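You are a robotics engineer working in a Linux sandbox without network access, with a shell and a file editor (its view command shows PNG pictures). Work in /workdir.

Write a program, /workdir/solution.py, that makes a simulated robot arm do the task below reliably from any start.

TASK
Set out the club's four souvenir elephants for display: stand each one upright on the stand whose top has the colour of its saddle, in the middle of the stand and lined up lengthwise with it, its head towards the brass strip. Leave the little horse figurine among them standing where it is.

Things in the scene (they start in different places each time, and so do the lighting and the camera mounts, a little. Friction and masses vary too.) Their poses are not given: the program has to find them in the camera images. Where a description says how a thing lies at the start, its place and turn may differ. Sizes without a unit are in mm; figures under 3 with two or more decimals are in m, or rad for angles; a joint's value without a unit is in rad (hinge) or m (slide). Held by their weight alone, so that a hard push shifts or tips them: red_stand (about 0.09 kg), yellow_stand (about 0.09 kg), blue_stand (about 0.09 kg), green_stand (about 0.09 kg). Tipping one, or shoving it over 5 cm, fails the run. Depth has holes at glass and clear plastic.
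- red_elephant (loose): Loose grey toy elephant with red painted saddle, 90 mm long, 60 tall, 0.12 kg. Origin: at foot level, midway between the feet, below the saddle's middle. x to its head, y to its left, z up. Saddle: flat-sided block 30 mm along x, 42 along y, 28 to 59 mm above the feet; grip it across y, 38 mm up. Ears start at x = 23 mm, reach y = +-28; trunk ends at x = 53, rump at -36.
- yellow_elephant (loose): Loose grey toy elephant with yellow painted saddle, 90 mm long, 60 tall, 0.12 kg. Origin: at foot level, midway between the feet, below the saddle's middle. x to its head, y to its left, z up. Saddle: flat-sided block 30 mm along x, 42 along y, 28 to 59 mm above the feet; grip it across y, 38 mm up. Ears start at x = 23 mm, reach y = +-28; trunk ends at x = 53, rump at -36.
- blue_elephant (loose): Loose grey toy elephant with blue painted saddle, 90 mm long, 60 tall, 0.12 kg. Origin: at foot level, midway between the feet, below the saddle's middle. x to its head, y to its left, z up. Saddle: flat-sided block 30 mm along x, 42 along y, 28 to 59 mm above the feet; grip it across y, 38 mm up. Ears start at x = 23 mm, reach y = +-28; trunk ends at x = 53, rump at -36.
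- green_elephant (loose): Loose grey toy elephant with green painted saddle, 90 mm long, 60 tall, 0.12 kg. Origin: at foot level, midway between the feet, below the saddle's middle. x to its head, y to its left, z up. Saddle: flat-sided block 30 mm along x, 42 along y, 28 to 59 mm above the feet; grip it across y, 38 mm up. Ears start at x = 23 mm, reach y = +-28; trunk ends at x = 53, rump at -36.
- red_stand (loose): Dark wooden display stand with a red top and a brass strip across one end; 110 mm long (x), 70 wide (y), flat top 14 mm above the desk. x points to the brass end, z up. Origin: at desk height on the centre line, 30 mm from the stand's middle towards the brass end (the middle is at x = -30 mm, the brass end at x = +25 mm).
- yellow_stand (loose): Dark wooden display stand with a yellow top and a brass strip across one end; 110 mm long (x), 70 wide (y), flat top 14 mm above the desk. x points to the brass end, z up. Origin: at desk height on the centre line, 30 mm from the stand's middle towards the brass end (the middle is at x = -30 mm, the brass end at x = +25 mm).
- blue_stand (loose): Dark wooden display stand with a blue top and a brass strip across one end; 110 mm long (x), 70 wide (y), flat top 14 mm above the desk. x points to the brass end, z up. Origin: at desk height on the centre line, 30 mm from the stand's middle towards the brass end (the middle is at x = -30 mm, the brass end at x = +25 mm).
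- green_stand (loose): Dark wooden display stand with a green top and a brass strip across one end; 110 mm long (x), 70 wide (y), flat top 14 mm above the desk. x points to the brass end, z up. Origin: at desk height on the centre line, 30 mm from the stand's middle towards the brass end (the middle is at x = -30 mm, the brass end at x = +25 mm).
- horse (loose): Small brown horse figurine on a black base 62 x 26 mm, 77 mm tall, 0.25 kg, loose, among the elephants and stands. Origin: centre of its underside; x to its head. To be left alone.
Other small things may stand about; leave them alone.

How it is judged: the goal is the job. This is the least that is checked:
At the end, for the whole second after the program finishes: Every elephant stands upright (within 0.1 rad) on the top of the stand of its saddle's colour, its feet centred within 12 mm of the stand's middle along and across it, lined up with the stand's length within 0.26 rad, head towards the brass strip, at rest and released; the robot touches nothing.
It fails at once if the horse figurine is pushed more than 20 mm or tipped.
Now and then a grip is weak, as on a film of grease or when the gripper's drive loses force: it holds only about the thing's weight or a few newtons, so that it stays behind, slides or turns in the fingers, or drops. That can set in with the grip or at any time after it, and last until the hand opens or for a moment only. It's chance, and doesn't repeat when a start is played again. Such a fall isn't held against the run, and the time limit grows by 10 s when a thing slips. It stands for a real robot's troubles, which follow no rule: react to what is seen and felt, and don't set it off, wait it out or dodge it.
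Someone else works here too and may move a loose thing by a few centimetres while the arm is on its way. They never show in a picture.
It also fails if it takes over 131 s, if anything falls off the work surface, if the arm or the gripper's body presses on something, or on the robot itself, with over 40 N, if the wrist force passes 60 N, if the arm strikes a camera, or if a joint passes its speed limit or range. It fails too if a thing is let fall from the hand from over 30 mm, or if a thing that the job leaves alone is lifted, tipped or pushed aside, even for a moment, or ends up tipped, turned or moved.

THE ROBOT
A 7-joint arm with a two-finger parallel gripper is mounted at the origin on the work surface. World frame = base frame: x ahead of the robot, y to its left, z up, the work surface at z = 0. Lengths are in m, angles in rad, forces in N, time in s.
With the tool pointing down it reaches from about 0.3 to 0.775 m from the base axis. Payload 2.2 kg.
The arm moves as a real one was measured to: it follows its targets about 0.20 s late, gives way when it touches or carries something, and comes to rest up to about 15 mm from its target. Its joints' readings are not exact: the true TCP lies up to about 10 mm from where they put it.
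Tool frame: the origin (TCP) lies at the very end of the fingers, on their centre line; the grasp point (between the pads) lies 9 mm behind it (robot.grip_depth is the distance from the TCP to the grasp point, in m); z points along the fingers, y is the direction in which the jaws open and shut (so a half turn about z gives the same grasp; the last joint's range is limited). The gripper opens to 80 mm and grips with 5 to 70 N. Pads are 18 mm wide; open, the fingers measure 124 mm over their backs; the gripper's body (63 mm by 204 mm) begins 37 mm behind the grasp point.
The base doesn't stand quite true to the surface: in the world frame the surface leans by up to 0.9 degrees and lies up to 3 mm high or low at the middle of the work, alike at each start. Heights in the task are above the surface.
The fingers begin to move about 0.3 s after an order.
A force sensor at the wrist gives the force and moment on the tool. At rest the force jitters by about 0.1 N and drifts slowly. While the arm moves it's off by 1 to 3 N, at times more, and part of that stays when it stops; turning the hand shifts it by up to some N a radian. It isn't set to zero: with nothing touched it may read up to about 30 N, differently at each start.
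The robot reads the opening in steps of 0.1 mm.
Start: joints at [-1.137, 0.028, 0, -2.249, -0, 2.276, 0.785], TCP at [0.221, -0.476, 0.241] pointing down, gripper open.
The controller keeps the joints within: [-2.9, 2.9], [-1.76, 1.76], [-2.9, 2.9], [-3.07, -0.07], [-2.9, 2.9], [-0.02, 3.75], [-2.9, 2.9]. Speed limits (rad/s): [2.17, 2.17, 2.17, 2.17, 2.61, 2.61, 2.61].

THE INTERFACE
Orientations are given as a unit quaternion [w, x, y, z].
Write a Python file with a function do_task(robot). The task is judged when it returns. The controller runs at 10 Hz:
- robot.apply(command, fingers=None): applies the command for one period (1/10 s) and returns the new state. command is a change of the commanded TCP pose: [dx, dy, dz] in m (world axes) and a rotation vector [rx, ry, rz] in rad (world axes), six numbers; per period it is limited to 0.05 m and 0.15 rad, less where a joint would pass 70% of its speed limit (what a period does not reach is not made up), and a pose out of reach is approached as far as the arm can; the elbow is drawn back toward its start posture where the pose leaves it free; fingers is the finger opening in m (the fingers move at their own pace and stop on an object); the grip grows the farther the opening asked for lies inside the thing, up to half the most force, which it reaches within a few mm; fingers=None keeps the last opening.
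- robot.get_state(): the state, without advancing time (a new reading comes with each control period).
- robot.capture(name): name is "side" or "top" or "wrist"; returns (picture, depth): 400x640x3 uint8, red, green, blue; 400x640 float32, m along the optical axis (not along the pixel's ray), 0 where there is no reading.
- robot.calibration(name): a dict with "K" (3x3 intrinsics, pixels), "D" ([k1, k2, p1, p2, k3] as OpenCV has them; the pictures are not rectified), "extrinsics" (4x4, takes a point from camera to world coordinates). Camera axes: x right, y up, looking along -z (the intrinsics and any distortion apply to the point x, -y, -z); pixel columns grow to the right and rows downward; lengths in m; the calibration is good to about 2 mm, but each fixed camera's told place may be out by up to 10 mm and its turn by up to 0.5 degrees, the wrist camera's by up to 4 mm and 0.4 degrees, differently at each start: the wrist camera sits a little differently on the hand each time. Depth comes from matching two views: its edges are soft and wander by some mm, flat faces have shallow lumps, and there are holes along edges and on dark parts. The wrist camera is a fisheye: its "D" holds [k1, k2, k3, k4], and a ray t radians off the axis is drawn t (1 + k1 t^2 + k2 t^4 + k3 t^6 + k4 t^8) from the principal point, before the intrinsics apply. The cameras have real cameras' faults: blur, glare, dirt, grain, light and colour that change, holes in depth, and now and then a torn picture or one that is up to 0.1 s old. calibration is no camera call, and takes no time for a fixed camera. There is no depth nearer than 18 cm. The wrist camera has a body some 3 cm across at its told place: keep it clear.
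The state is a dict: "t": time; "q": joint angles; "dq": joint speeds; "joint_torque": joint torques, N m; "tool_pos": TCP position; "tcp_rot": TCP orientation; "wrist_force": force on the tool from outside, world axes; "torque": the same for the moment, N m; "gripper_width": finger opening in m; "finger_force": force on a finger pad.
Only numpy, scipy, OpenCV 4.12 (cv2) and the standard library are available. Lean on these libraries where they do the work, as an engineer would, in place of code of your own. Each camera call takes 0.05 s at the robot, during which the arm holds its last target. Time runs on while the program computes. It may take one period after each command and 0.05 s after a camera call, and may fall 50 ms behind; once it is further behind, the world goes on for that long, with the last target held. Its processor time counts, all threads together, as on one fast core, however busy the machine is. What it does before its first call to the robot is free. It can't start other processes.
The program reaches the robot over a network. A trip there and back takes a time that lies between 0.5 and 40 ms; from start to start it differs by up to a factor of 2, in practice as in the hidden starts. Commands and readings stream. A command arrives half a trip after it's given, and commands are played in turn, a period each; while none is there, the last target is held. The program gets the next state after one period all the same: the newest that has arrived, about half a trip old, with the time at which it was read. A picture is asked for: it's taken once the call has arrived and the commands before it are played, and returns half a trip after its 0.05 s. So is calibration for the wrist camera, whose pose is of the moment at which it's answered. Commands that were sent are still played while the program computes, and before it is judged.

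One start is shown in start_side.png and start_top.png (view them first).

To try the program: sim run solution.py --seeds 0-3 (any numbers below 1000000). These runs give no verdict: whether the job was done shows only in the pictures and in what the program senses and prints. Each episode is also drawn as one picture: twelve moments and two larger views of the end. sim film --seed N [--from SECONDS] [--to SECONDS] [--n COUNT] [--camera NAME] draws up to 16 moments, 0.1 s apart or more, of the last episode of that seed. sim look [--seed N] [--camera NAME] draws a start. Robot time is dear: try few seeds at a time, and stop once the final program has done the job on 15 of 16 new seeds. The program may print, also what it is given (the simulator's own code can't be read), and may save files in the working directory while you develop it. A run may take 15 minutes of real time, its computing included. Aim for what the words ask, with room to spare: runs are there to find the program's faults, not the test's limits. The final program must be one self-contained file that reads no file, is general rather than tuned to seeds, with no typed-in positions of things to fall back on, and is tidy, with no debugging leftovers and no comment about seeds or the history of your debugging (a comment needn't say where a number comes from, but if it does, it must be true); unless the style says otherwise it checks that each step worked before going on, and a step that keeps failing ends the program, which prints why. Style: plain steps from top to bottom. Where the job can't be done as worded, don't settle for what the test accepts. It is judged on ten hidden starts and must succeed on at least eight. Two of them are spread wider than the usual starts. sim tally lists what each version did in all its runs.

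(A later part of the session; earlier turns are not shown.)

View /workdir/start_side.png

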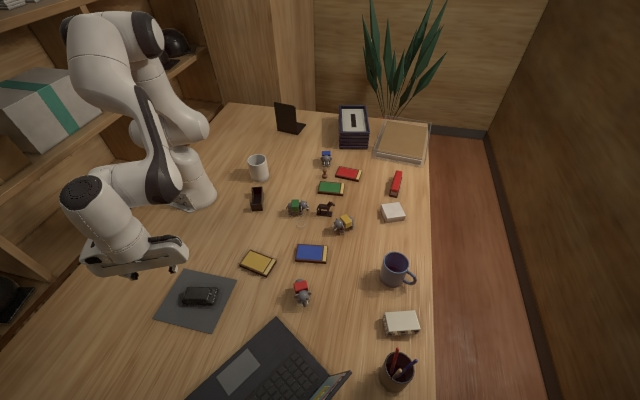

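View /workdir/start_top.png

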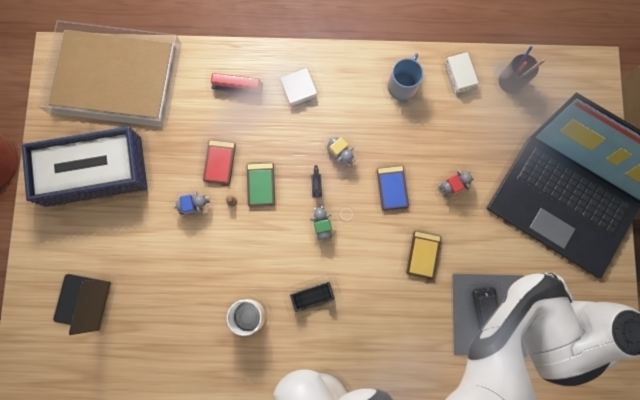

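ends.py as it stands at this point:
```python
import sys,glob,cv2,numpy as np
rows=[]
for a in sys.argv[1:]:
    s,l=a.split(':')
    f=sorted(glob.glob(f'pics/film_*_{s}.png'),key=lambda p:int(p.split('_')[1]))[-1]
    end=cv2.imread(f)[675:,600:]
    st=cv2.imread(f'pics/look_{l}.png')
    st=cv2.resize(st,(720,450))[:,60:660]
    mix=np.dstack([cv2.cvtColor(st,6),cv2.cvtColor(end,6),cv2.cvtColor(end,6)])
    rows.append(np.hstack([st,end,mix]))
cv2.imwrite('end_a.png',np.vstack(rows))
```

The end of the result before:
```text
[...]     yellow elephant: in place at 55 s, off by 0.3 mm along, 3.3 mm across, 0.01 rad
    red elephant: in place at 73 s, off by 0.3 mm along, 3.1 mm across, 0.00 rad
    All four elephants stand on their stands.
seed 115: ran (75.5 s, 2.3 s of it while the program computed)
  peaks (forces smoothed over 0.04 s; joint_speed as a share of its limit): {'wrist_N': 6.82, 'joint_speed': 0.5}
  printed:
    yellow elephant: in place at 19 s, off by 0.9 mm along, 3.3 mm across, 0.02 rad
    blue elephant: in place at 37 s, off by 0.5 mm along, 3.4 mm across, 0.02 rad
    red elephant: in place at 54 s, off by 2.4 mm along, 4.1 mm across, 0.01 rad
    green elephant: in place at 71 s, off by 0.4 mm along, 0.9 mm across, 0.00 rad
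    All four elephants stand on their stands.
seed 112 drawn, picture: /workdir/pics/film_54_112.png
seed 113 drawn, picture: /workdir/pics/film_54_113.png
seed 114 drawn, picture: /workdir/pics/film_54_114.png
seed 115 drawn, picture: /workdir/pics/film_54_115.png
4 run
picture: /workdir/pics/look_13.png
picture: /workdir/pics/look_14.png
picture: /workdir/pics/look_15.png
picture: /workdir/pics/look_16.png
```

```bash
cd /workdir && python3 ends.py 112:13 113:14 114:15 115:16 && cp end_a.png end_b.png; for s in 100 101 102 103 104 105 106 107; do sim look --seed $s --camera top; done; python3 ends.py 100:17 101:18 102:19 103:20; cp end_a.png end_c.png;  python3 ends.py 104:21 105:22 106:23 107:24; python3 -c "
import cv2,numpy as np
a=cv2.imread('end_c.png')[:,1200:];b=cv2.imread('end_a.png')[:,1200:]
cv2.imwrite('end_c.png',np.hstack([a,b]))"; sim tally | tail -15 | cut -c1-250; md5sum solution.py
```

View /workdir/end_b.png

View /workdir/end_c.png

```text
picture: /workdir/pics/look_17.png
picture: /workdir/pics/look_18.png
picture: /workdir/pics/look_19.png
picture: /workdir/pics/look_20.png
picture: /workdir/pics/look_21.png
picture: /workdir/pics/look_22.png
picture: /workdir/pics/look_23.png
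picture: /workdir/pics/look_24.png
versions 1-6: 19 runs
version 7, dev.py: 4 runs, on seeds 9-12; peak wrist force 10 N, highest fall 0 mm, largest shift of a thing to be left alone 0 mm
version 8, dev.py: 6 runs, on seeds 2-7; peak wrist force 6 N, highest fall 0 mm, largest shift of a thing to be left alone 0 mm
version 9, exp.py: 1 runs, on seeds 12; peak wrist force 2 N, highest fall 0 mm, largest shift of a thing to be left alone 0 mm
version 10, exp.py: 1 runs, on seeds 12; peak wrist force 2 N, highest fall 19 mm, largest shift of a thing to be left alone 0 mm
version 11, exp.py: 1 runs, on seeds 12; peak wrist force 17 N, highest fall 0 mm, largest shift of a thing to be left alone 0 mm
version 12, exp.py: 1 runs, on seeds 12; peak wrist force 3 N, highest fall 0 mm, largest shift of a thing to be left alone 79 mm
version 13, exp.py: 1 runs, on seeds 7; peak wrist force 5 N, highest fall 5 mm, largest shift of a thing to be left alone 0 mm
version 14, exp.py: 1 runs, on seeds 10; peak wrist force 5 N, highest fall 15 mm, largest shift of a thing to be left alone 0 mm
version 15, exp.py: 1 runs, on seeds 7; peak wrist force 5 N, highest fall 0 mm, largest shift of a thing to be left alone 0 mm
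version 16, exp.py: 1 runs, on seeds 10; peak wrist force 3 N, highest fall 0 mm, largest shift of a thing to be left alone 0 mm
version 17, exp.py: 1 runs, on seeds 6; peak wrist force 8 N, highest fall 0 mm, largest shift of a thing to be left alone 0 mm
version 18, solution.py as it stands: 16 runs, on seeds 100-115; peak wrist force 8 N, highest fall 0 mm, largest shift of a thing to be left alone 0 mm
56d60ae0f6a364d5e8995d4872c59896  solution.py
```

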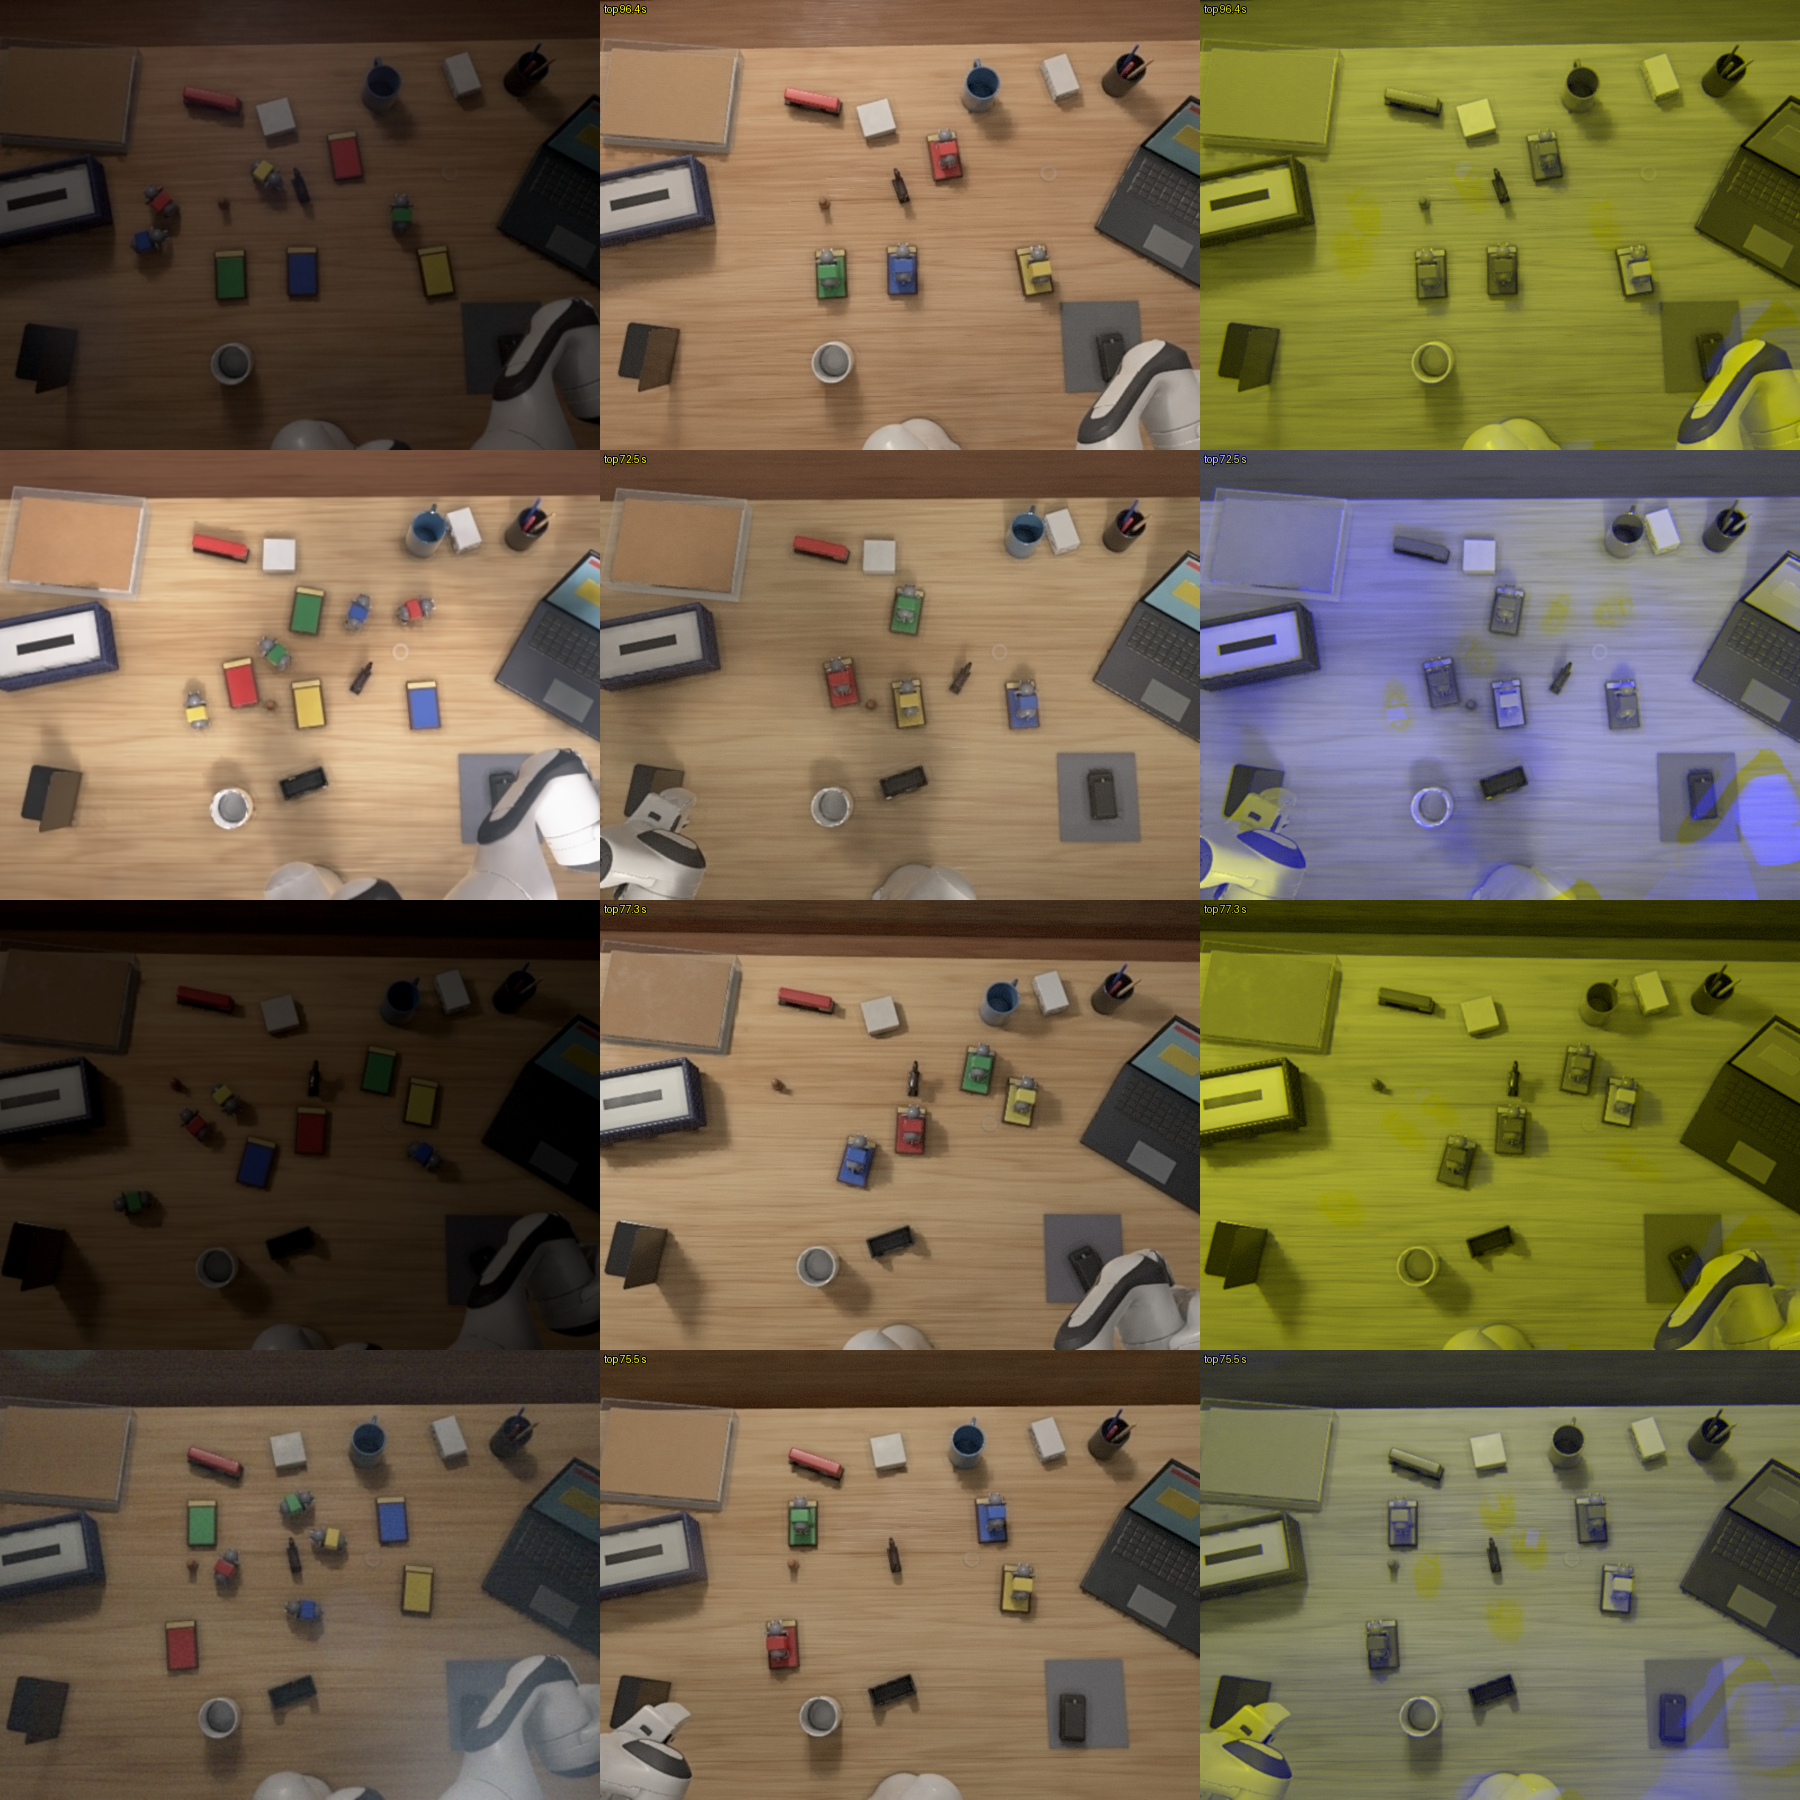

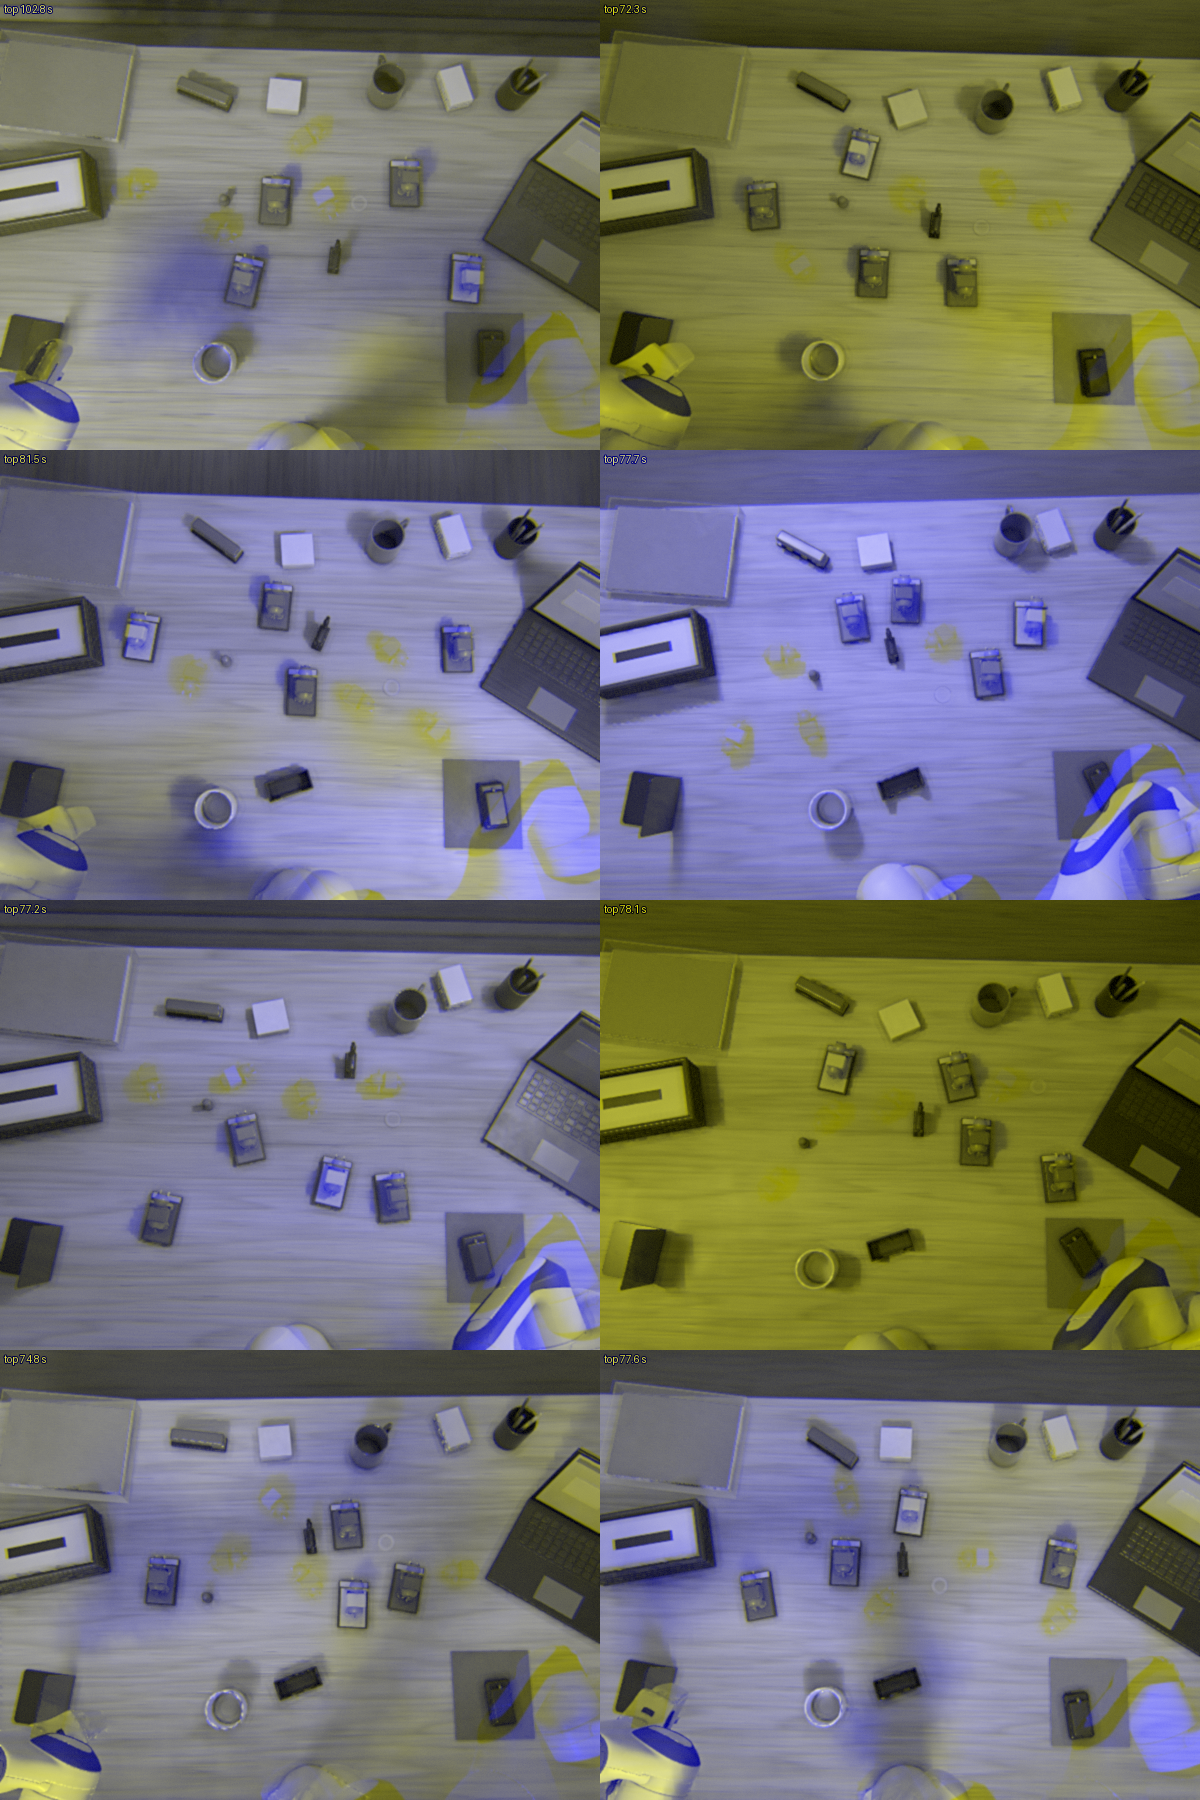

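```bash
cd /workdir && sim tally | cut -c1-250; ls -lat pics | grep '_12.png'; cat topple.py; cat mk.sh; sim film --seed 12 --n 16 --camera top
```

```text
versions 1-6: 19 runs
version 7, dev.py: 4 runs, on seeds 9-12; peak wrist force 10 N, highest fall 0 mm, largest shift of a thing to be left alone 0 mm
version 8, dev.py: 6 runs, on seeds 2-7; peak wrist force 6 N, highest fall 0 mm, largest shift of a thing to be left alone 0 mm
version 9, exp.py: 1 runs, on seeds 12; peak wrist force 2 N, highest fall 0 mm, largest shift of a thing to be left alone 0 mm
version 10, exp.py: 1 runs, on seeds 12; peak wrist force 2 N, highest fall 19 mm, largest shift of a thing to be left alone 0 mm
version 11, exp.py: 1 runs, on seeds 12; peak wrist force 17 N, highest fall 0 mm, largest shift of a thing to be left alone 0 mm
version 12, exp.py: 1 runs, on seeds 12; peak wrist force 3 N, highest fall 0 mm, largest shift of a thing to be left alone 79 mm
version 13, exp.py: 1 runs, on seeds 7; peak wrist force 5 N, highest fall 5 mm, largest shift of a thing to be left alone 0 mm
version 14, exp.py: 1 runs, on seeds 10; peak wrist force 5 N, highest fall 15 mm, largest shift of a thing to be left alone 0 mm
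version 15, exp.py: 1 runs, on seeds 7; peak wrist force 5 N, highest fall 0 mm, largest shift of a thing to be left alone 0 mm
version 16, exp.py: 1 runs, on seeds 10; peak wrist force 3 N, highest fall 0 mm, largest shift of a thing to be left alone 0 mm
version 17, exp.py: 1 runs, on seeds 6; peak wrist force 8 N, highest fall 0 mm, largest shift of a thing to be left alone 0 mm
version 18, solution.py as it stands: 16 runs, on seeds 100-115; peak wrist force 8 N, highest fall 0 mm, largest shift of a thing to be left alone 0 mm
-rw-r--r-- 1 agent agent  247401 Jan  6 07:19 look_12.png
-rw-r--r-- 1 agent agent 1355502 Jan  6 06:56 part_1_12.png
-rw-r--r-- 1 agent agent 1824327 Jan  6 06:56 film_33_12.png
-rw-r--r-- 1 agent agent 1851367 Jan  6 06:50 film_32_12.png
-rw-r--r-- 1 agent agent 1419510 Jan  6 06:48 part_0_12.png
-rw-r--r-- 1 agent agent 1827860 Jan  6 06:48 film_31_12.png
-rw-r--r-- 1 agent agent 1740157 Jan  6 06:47 film_30_12.png
-rw-r--r-- 1 agent agent 1897945 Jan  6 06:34 film_23_12.png

def topple(arm,colour,sign):
    view=look(arm,'top',frames=3); e=find_elephants(view)[colour]
    yaw=nearest_yaw(e.pose,wrap(2*e.pose[2])/2)
    view,e=inspect(arm,colour,e.pose[:2],yaw)
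    arm.move(above(e.pose,view.desk,.058,yaw,0),.15); arm.settle(.003); arm.fingers(0.0)
    arm.move(arm.target+[0,0,.008,0,0],.1)
    ax=np.r_[turn(e.pose[2])@[sign,0],0]; side=np.cross(ax,[0,0,1])
    for _ in range(8): arm.robot.apply(np.r_[0,0,0,.095*ax])
    for _ in range(6): s=arm.robot.apply(np.zeros(6))
    f=s['wrist_force'][2];down=0
    while s['wrist_force'][2]-f<3 and down<.032: s=arm.robot.apply(np.r_[0,0,-.002,0,0,0]);down+=.002
    print('down',down)
    for _ in range(7): arm.robot.apply(np.zeros(6),.08)
    for _ in range(6): arm.robot.apply(np.r_[.01*side+[0,0,.004],0,0,0])
    for _ in range(8): arm.robot.apply(np.r_[0,0,.012,-.095*ax])
    for _ in range(4): arm.state=arm.robot.apply(np.zeros(6))
    arm.targets=[arm.pose()]*4
    return e.pose[:2]+.015*side[:2],yaw,view.desk
_su=stand_up; _so=set_out; UP=[]
def stand_up(*a):
    UP.append(1); return _su(*a)
def set_out(arm,colour,xy,yaw,*a):
    if UP: LOG('after righting',inspect(arm,colour,xy,yaw)[1])
    raise Cap()
mk () 
{ 
    ( cat core.py topple.py;
    cat <<E
_task=do_task
def do_task(robot):
    global Arm
    arm=Arm(robot)
    topple(arm,'$1',$2); park(arm)
    Arm=lambda r:arm
    _task(robot)
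E

    cat wrap.py
    echo CAP=$3 ) > exp.py
}
picture: /workdir/pics/part_3_12.png
```

View /workdir/pics/part_3_12.png

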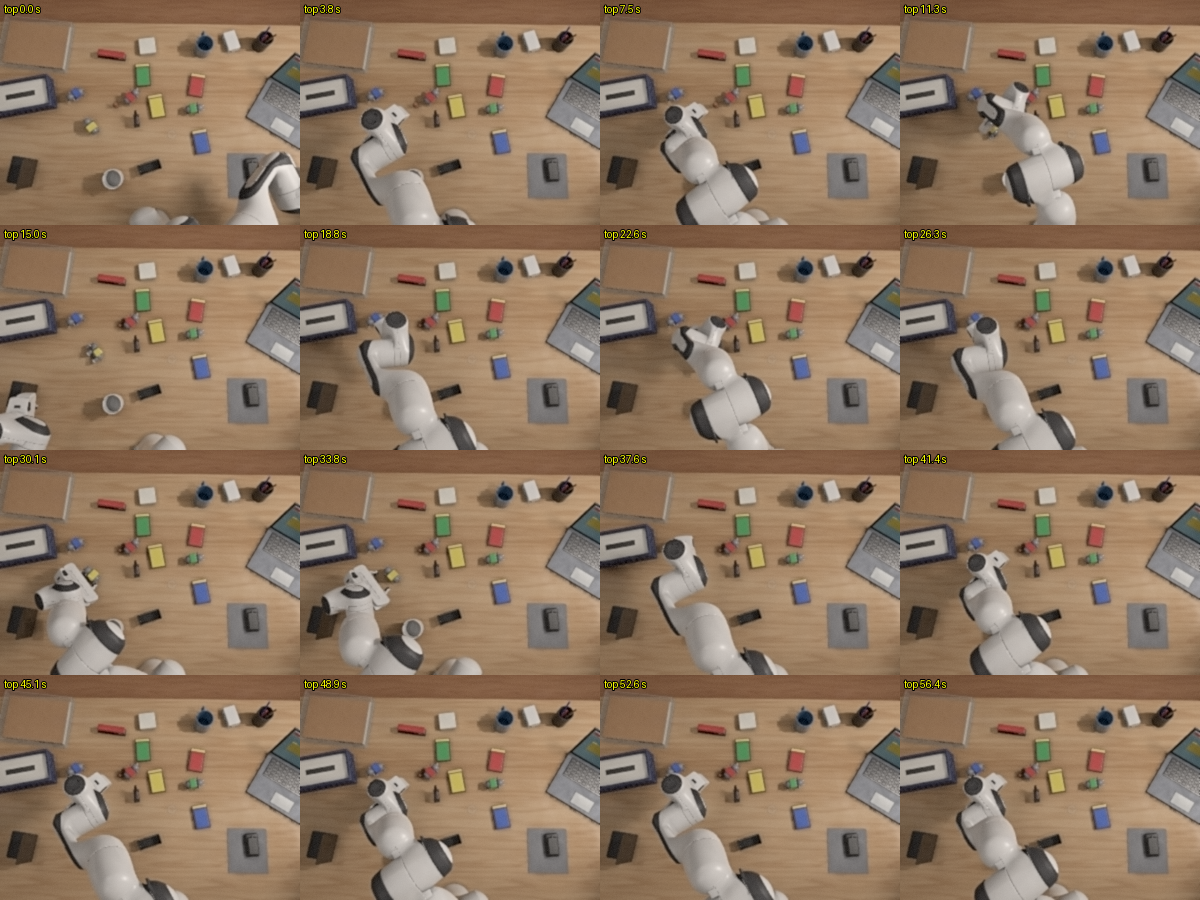

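```bash
cd /workdir && sim film --seed 12 --from 8 --to 15.5 --n 16 --camera side; python3 -c "
import cv2,numpy as np
im=cv2.imread('pics/part_3_12.png')
t=[cv2.resize(im[r*225+60:r*225+150,c*300+60:c*300+180],None,fx=2.5,fy=2.5,interpolation=2) for r in range(4) for c in range(4)]
cv2.imwrite('z.png',np.vstack([np.hstack(t[i*4:i*4+4]) for i in range(4)]))"; grep -rh -B1 -A8 "seed 12: " /tmp/bash_jobs.*/*/stdout | cut -c1-400 | tail -70
```

View /workdir/z.png

```text
picture: /workdir/pics/part_4_12.png
```

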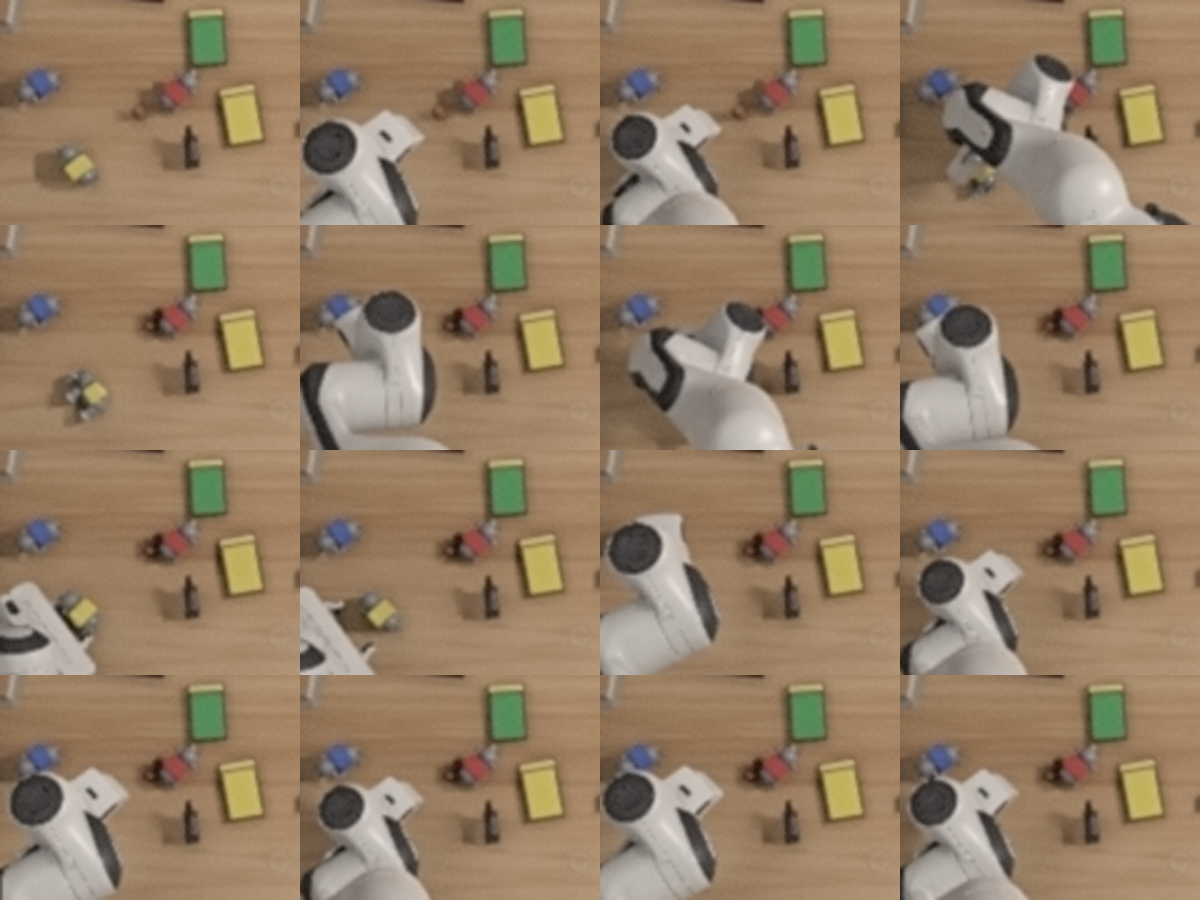

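```bash
cd /workdir && sim film --seed 12 --from 39 --to 56 --n 16 --camera wrist; ls -lt data | head -30; cat wrap.py; sed -n '/^def stand_up/,/^def do_task/p' core.py
```

View /workdir/pics/part_5_12.png

```text
picture: /workdir/pics/part_5_12.png
total 99972
drwxr-xr-x 2 agent agent     4096 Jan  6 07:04 c70bfd_2
drwxr-xr-x 2 agent agent     4096 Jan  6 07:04 729a07_2
drwxr-xr-x 2 agent agent     4096 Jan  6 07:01 c70bfd_1
drwxr-xr-x 2 agent agent     4096 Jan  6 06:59 729a07_1
drwxr-xr-x 2 agent agent     4096 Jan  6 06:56 14ac32_4
drwxr-xr-x 2 agent agent     4096 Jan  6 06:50 14ac32_3
drwxr-xr-x 2 agent agent     4096 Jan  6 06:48 14ac32_2
drwxr-xr-x 2 agent agent     4096 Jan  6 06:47 14ac32_1
drwxr-xr-x 2 agent agent     4096 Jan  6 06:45 729a07_0
drwxr-xr-x 2 agent agent     4096 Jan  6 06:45 638252_0
drwxr-xr-x 2 agent agent     4096 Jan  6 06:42 fbaf90_0
drwxr-xr-x 2 agent agent     4096 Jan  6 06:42 bdf322_0
drwxr-xr-x 2 agent agent     4096 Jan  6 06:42 ba632d_0
drwxr-xr-x 2 agent agent     4096 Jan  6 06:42 cfd970_0
drwxr-xr-x 2 agent agent     4096 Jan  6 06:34 3dea17_0
drwxr-xr-x 2 agent agent     4096 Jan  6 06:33 367b6d_2
drwxr-xr-x 2 agent agent     4096 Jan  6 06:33 14ac32_0
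drwxr-xr-x 2 agent agent     4096 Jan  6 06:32 c70bfd_0
drwxr-xr-x 2 agent agent     4096 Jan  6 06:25 367b6d_1
drwxr-xr-x 2 agent agent     4096 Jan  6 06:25 9d0838_0
drwxr-xr-x 2 agent agent     4096 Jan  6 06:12 367b6d_0
-rw-r--r-- 1 agent agent  5376841 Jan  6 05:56 top_eb3929.pkl
-rw-r--r-- 1 agent agent  5376841 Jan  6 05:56 top_14ac32.pkl
-rw-r--r-- 1 agent agent  5376841 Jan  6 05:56 top_3dea17.pkl
-rw-r--r-- 1 agent agent  5376841 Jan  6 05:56 top_c70bfd.pkl
-rw-r--r-- 1 agent agent  5376841 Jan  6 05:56 top_9d0838.pkl
-rw-r--r-- 1 agent agent  5376841 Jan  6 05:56 top_729a07.pkl
-rw-r--r-- 1 agent agent  5376841 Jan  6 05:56 top_367b6d.pkl
-rw-r--r-- 1 agent agent  5376841 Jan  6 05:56 top_638252.pkl

# ---- development recorder
import pickle, hashlib
np.set_printoptions(precision=4,suppress=True,linewidth=200,legacy='1.25')
DEBUG=[]; REC={'views':[],'log':[],'dbg':DEBUG}; _arm=[]
def LOG(*a):
    print('%.1f'%_arm[0].state['t'],*a); DEBUG.append(('L',_arm[0].state['t'],repr(a)))
_look=look
def look(arm,name,desk=None,frames=1):
    _arm[:]=[arm]; v=_look(arm,name,desk,frames)
    REC['views'].append(dict(name=name,t=arm.state['t'],shots=arm.robot.shots[-frames:],cal=v.calibration,desk=v.desk,pose=arm.pose(),state=arm.state)); DEBUG.append(('V',len(REC['views'])-1,name,arm.state['t'])); return v
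def CHECK(arm,colour,stand):
    arm.rise(0.19); arm.settle(.004); v=look(arm,'wrist'); e=find_elephant(v,colour,stand.pose); s=find_stand(v,colour,stand.pose)
    LOG('CHECK',e and s and misplacement(e,s), s and s.pose-stand.pose)
class Spy:
    def __init__(s,r): s.r=r; s.shots=[]; s.grip_depth=r.grip_depth
    def capture(s,n): x=s.r.capture(n); s.shots.append(x); return x
    def calibration(s,n): return s.r.calibration(n)
    def get_state(s): return s.r.get_state()
    def apply(s,c,fingers=None):
        if _arm and _arm[0].state['t']>CAP: raise Cap()
        st=s.r.apply(c,fingers); REC['log'].append((np.array(c),fingers,st,_arm[0].target if _arm else None)); return st
_do=do_task
def do_task(robot):
    spy=Spy(robot)
    try: _do(spy)
    except Cap: print('dev time cap')
    finally:
        name=hashlib.md5(robot.calibration('top')['extrinsics'].tobytes()).hexdigest()[:6]
        import os,time; name+='_%d'%len([d for d in os.listdir('data') if d.startswith(name)]); os.mkdir('data/'+name)
        for i,v in enumerate(REC.pop('views')): pickle.dump(v,open('data/%s/v%02d.pkl'%(name,i),'wb'))
        pickle.dump(REC,open('data/%s/log.pkl'%name,'wb')); print('rec',name)
class Cap(BaseException): pass
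CAP=127
def stand_up(arm, colour, elephant, survey):
    """Grip a fallen elephant across its upper legs and swing it onto its feet in a free place.

    Where the hand has no room to lean over it, it is first moved as it lies. Returns where it stands.
    """
    surveyed, xy = elephant, elephant.pose[:2]
    back = elephant.pose[2] + elephant.side * np.pi / 2
    yaw = wrist_angle(xy, 0) - wrap(2 * wrist_angle(xy, back)) / 2
    for _ in range(2):
        view, elephant = inspect(arm, colour, xy, yaw)
        if elephant is None or not elephant.side:
            return xy
        back = elephant.pose[2] + elephant.side * np.pi / 2
        yaw += wrap(2 * (back - yaw)) / 2
        swing = np.copysign(SWING, np.cos(back - yaw))
        legs = np.r_[elephant.pose[:2] - turn(back) @ [0.020, 0] - turn(yaw) @ [0, arm.side_bias], yaw]
        tops = sample(height_map(view, legs[:2]), np.array([[0, 0, yaw]]), grid([-0.005, 0, 0.005], [-0.02, 0.02]))
        height = tops.reshape(3, 2).max(axis=0).mean() - 0.005
        around = obstacles(view, legs, elephant)
        leans = [lean for lean in (swing, 0) if within_reach(legs, yaw, lean)
                 and clearance(around, hand_ribs(0.072, lean, 0), height) > 0.004]
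        LOG('fallen', elephant, height, leans)
        if not leans:
            raise StepFailed("it has fallen where there is no room for the hand")
        lean = leans[0]
        grip = above(legs, view.desk, height, yaw, lean)
        xy, last_yaw = free_place(survey, surveyed, grip, [-swing] if lean else [swing, -swing])
        LOG('free', xy, last_yaw)

        arm.move(np.r_[grip[:2], 0.13, yaw, lean], 0.2, 0.072)
        arm.move(grip + [0, 0, 0.035, 0, 0], 0.15)
        arm.settle(0.003)
        reach_down(arm, grip)
        arm.fingers(0.0)
        LOG('legs', arm.state["gripper_width"], arm.pose() - grip, arm.state['q'])
        if abs(arm.state["gripper_width"] - 0.058) > 0.005:
            raise StepFailed("the fingers did not close on its legs")
        carry(arm, above(grip, view.desk, CARRY, yaw, lean), 0.15)
        goal = above(xy, view.desk, 0.018 if lean else height - elephant.level, last_yaw, -lean)
        carry(arm, above(goal, view.desk, CARRY, last_yaw, -lean), 0.25)
        set_down(arm, goal, 0.012, 0.006, 0.074)
        LOG('down', arm.state['q'])
        arm.move(arm.target - np.r_[orientation(arm.target).apply([0, 0, 0.05]), 0, 0], 0.12)
        yaw = last_yaw
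        xy = xy + turn(yaw) @ [0.02 * np.sign(swing), 0]
        if lean:
            break
    return xy


def set_out(arm, colour, xy, yaw, stand, around_stand):
    """Move one elephant until the wrist camera sees it standing in its place. True if it does."""
    for _ in range(4):
        view, elephant = inspect(arm, colour, xy, yaw)
        if elephant is None or elephant.side:
            print(f"{colour} elephant: the wrist camera does not see it standing")
            return False
        if elephant.level and in_place(elephant, find_stands(view, xy).get(colour), 0.008, 0.15):
            return True
        grip = choose_grip(elephant, obstacles(view, elephant.pose, elephant), stand, around_stand, yaw)
        LOG('hover', colour, elephant.pose, np.array(grip))
        if abs(grip.yaw - yaw) > 0.3:
            arm.move(np.r_[elephant.pose[:2], TALL_HOVER, grip.yaw, 0], 0.5)
        try:
            seat, height = pick(arm, colour, elephant, grip, view.desk)
            place(arm, colour, elephant, stand, seat, height, view.desk)
        except StepFailed as failure:
            print(f"{colour} elephant: {failure}")
            arm.fingers(grip.opening)
        xy, yaw = arm.target[:2], arm.target[3]
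    return False


def do_task(robot):
```

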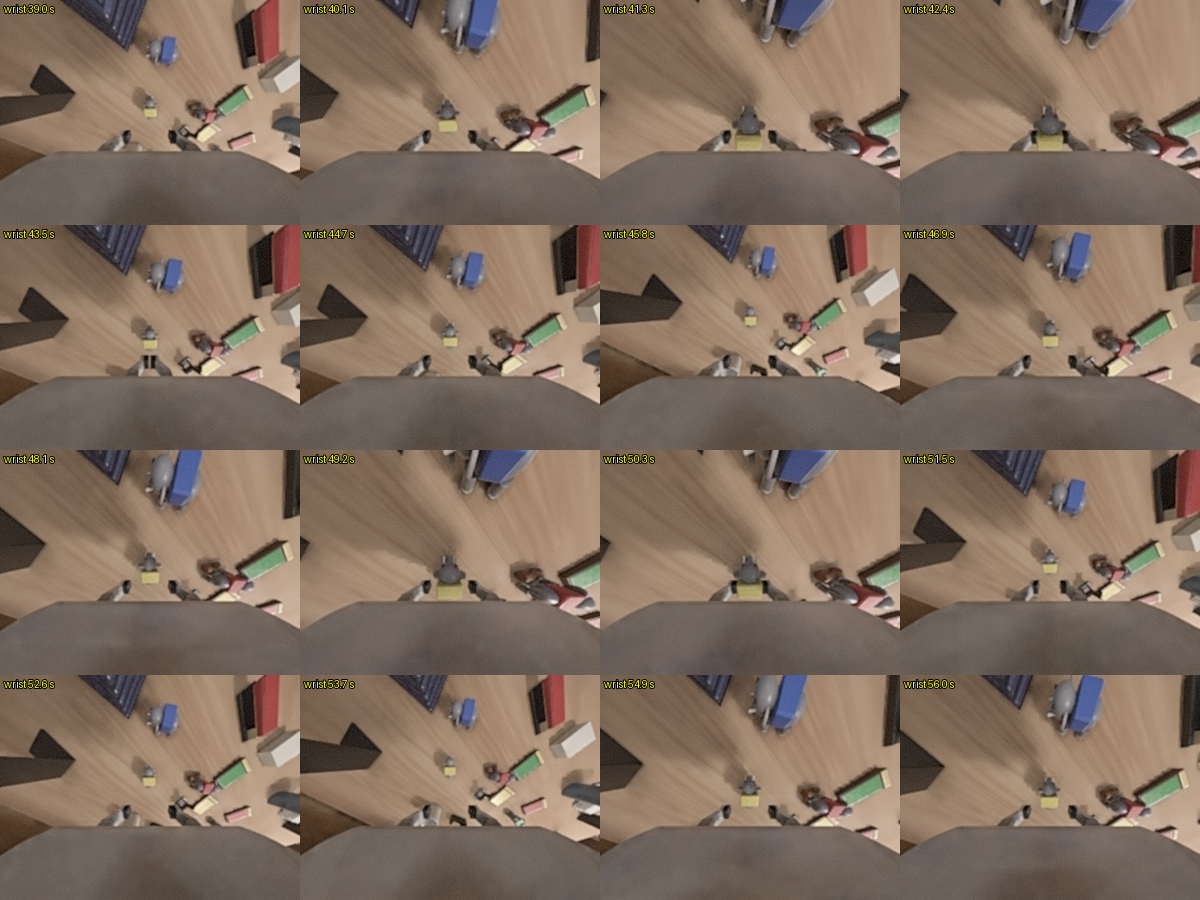

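```bash
cd /workdir && cat > replay.py <<'E'
import pickle,glob,numpy as np,solution as S
from scipy.spatial.transform import Rotation as R
np.set_printoptions(precision=3,suppress=True,linewidth=160,legacy='1.25')
for d in ('14ac32_4','729a07_2'):
    V=[pickle.load(open(f,'rb')) for f in sorted(glob.glob(f'data/{d}/v*.pkl'))]
    rec=pickle.load(open(f'data/{d}/log.pkl','rb'))
    print('==',d); [print('  old',x[1:]) for x in rec['dbg'] if x[0]=='L' and ('fallen' in x[2] or 'free' in x[2] or 'legs' in x[2])]
    k=[i for i,v in enumerate(V) if v['name']=='top'][1]
    class Mock:
        def __init__(s): s.s=dict(V[k]['state']); s.i=k-1; s.n=0; s.q=[]
        def get_state(s): return s.s
        def calibration(s,n):
            return V[s.i]['cal'] if V[s.i]['name']==n else next(v for v in V if v['name']==n)['cal']
        def capture(s,n):
            if not s.q: s.i+=1; assert V[s.i]['name']==n; s.q=list(V[s.i]['shots'])
            return s.q.pop(0)
        def apply(s,c,f=None):
            s.s=dict(s.s); s.s['t']+=.1; s.s['tool_pos']=s.s['tool_pos']+c[:3]
            s.s['tcp_rot']=(R.from_rotvec(c[3:])*R.from_quat(s.s['tcp_rot'],scalar_first=True)).as_quat(scalar_first=True)
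            if f is not None: s.s['gripper_width']=f or .058
            return s.s
    S.SLACK=np.zeros(7); arm=S.Arm(Mock()); sv=S.look(arm,'top',frames=3)
    c,e=next((c,e) for c,e in S.find_elephants(sv).items() if e.side)
    g,sd=S.grasp,S.set_down
    S.grasp=lambda a,goal,*r:(print('  new grip',goal),g(a,goal,*r)); S.set_down=lambda a,goal,*r:(print('  new down',goal),sd(a,goal,*r))
    print('  ',c,S.stand_up(arm,c,e,sv),'%.0f s'%(arm.state['t']-V[k]['t'])); S.grasp,S.set_down=g,sd
E
python3 replay.py | cut -c1-240; rm -rf __pycache__; md5sum solution.py; wc -l solution.py
```

```text
== 14ac32_4
  old (17.525, "('fallen', Thing(pose=array([0.426 , 0.2726, 0.6883]), level=0.0, contrast=0.65586513, side=-1), 0.0374879, [-0.68, 0])")
  old (17.525, "('free', array([0.42, 0.3 ]), 2.2591148575128552)")
  old (23.7333, "('legs', 0.05694, array([ 0.0001,  0.0005,  0.0008,  0.007 , -0.0047]), array([ 0.1906,  0.5387,  0.2526, -2.1892,  0.7843,  2.3453, -1.7201]))")
  new grip [ 0.413  0.288  0.043  2.259 -0.68 ]
  new down [0.42  0.3   0.021 2.259 0.68 ]
   yellow [0.433 0.285] 15 s
== 729a07_2
  old (18.5917, "('fallen', Thing(pose=array([0.5319, 0.0078, 2.5333]), level=0.0, contrast=0.6511369, side=1), 0.03734157, [0])")
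  old (18.5917, "('free', array([0.51, 0.03]), 1.9624777960769375)")
  old (23.9083, "('legs', 0.05767, array([-0.0003, -0.0017,  0.001 ,  0.0026,  0.0056]), array([-0.0028,  0.5025,  0.0396, -2.2232, -0.0693,  2.727 , -0.0844]))")
  old (32.7083, "('fallen', Thing(pose=array([ 0.5089,  0.0117, -2.7574]), level=0.0, contrast=0.59435445, side=1), 0.037400078, [-0.68, 0])")
  old (32.7083, "('free', array([0.51, 0.03]), 1.9549555921538757)")
  old (38.6917, "('legs', 0.057378, array([ 0.0005,  0.0007,  0.0008,  0.0045, -0.0012]), array([-0.3332,  0.5817,  0.2291, -2.1033,  0.5969,  2.2242, -1.7668]))")
  new grip [0.543 0.024 0.041 0.962 0.   ]
  new down [0.51  0.03  0.041 1.962 0.   ]
  new grip [ 0.501  0.03   0.04   1.955 -0.68 ]
  new down [0.51  0.03  0.019 1.955 0.68 ]
   yellow [0.517 0.011] 28 s
56d60ae0f6a364d5e8995d4872c59896  solution.py
851 solution.py
```

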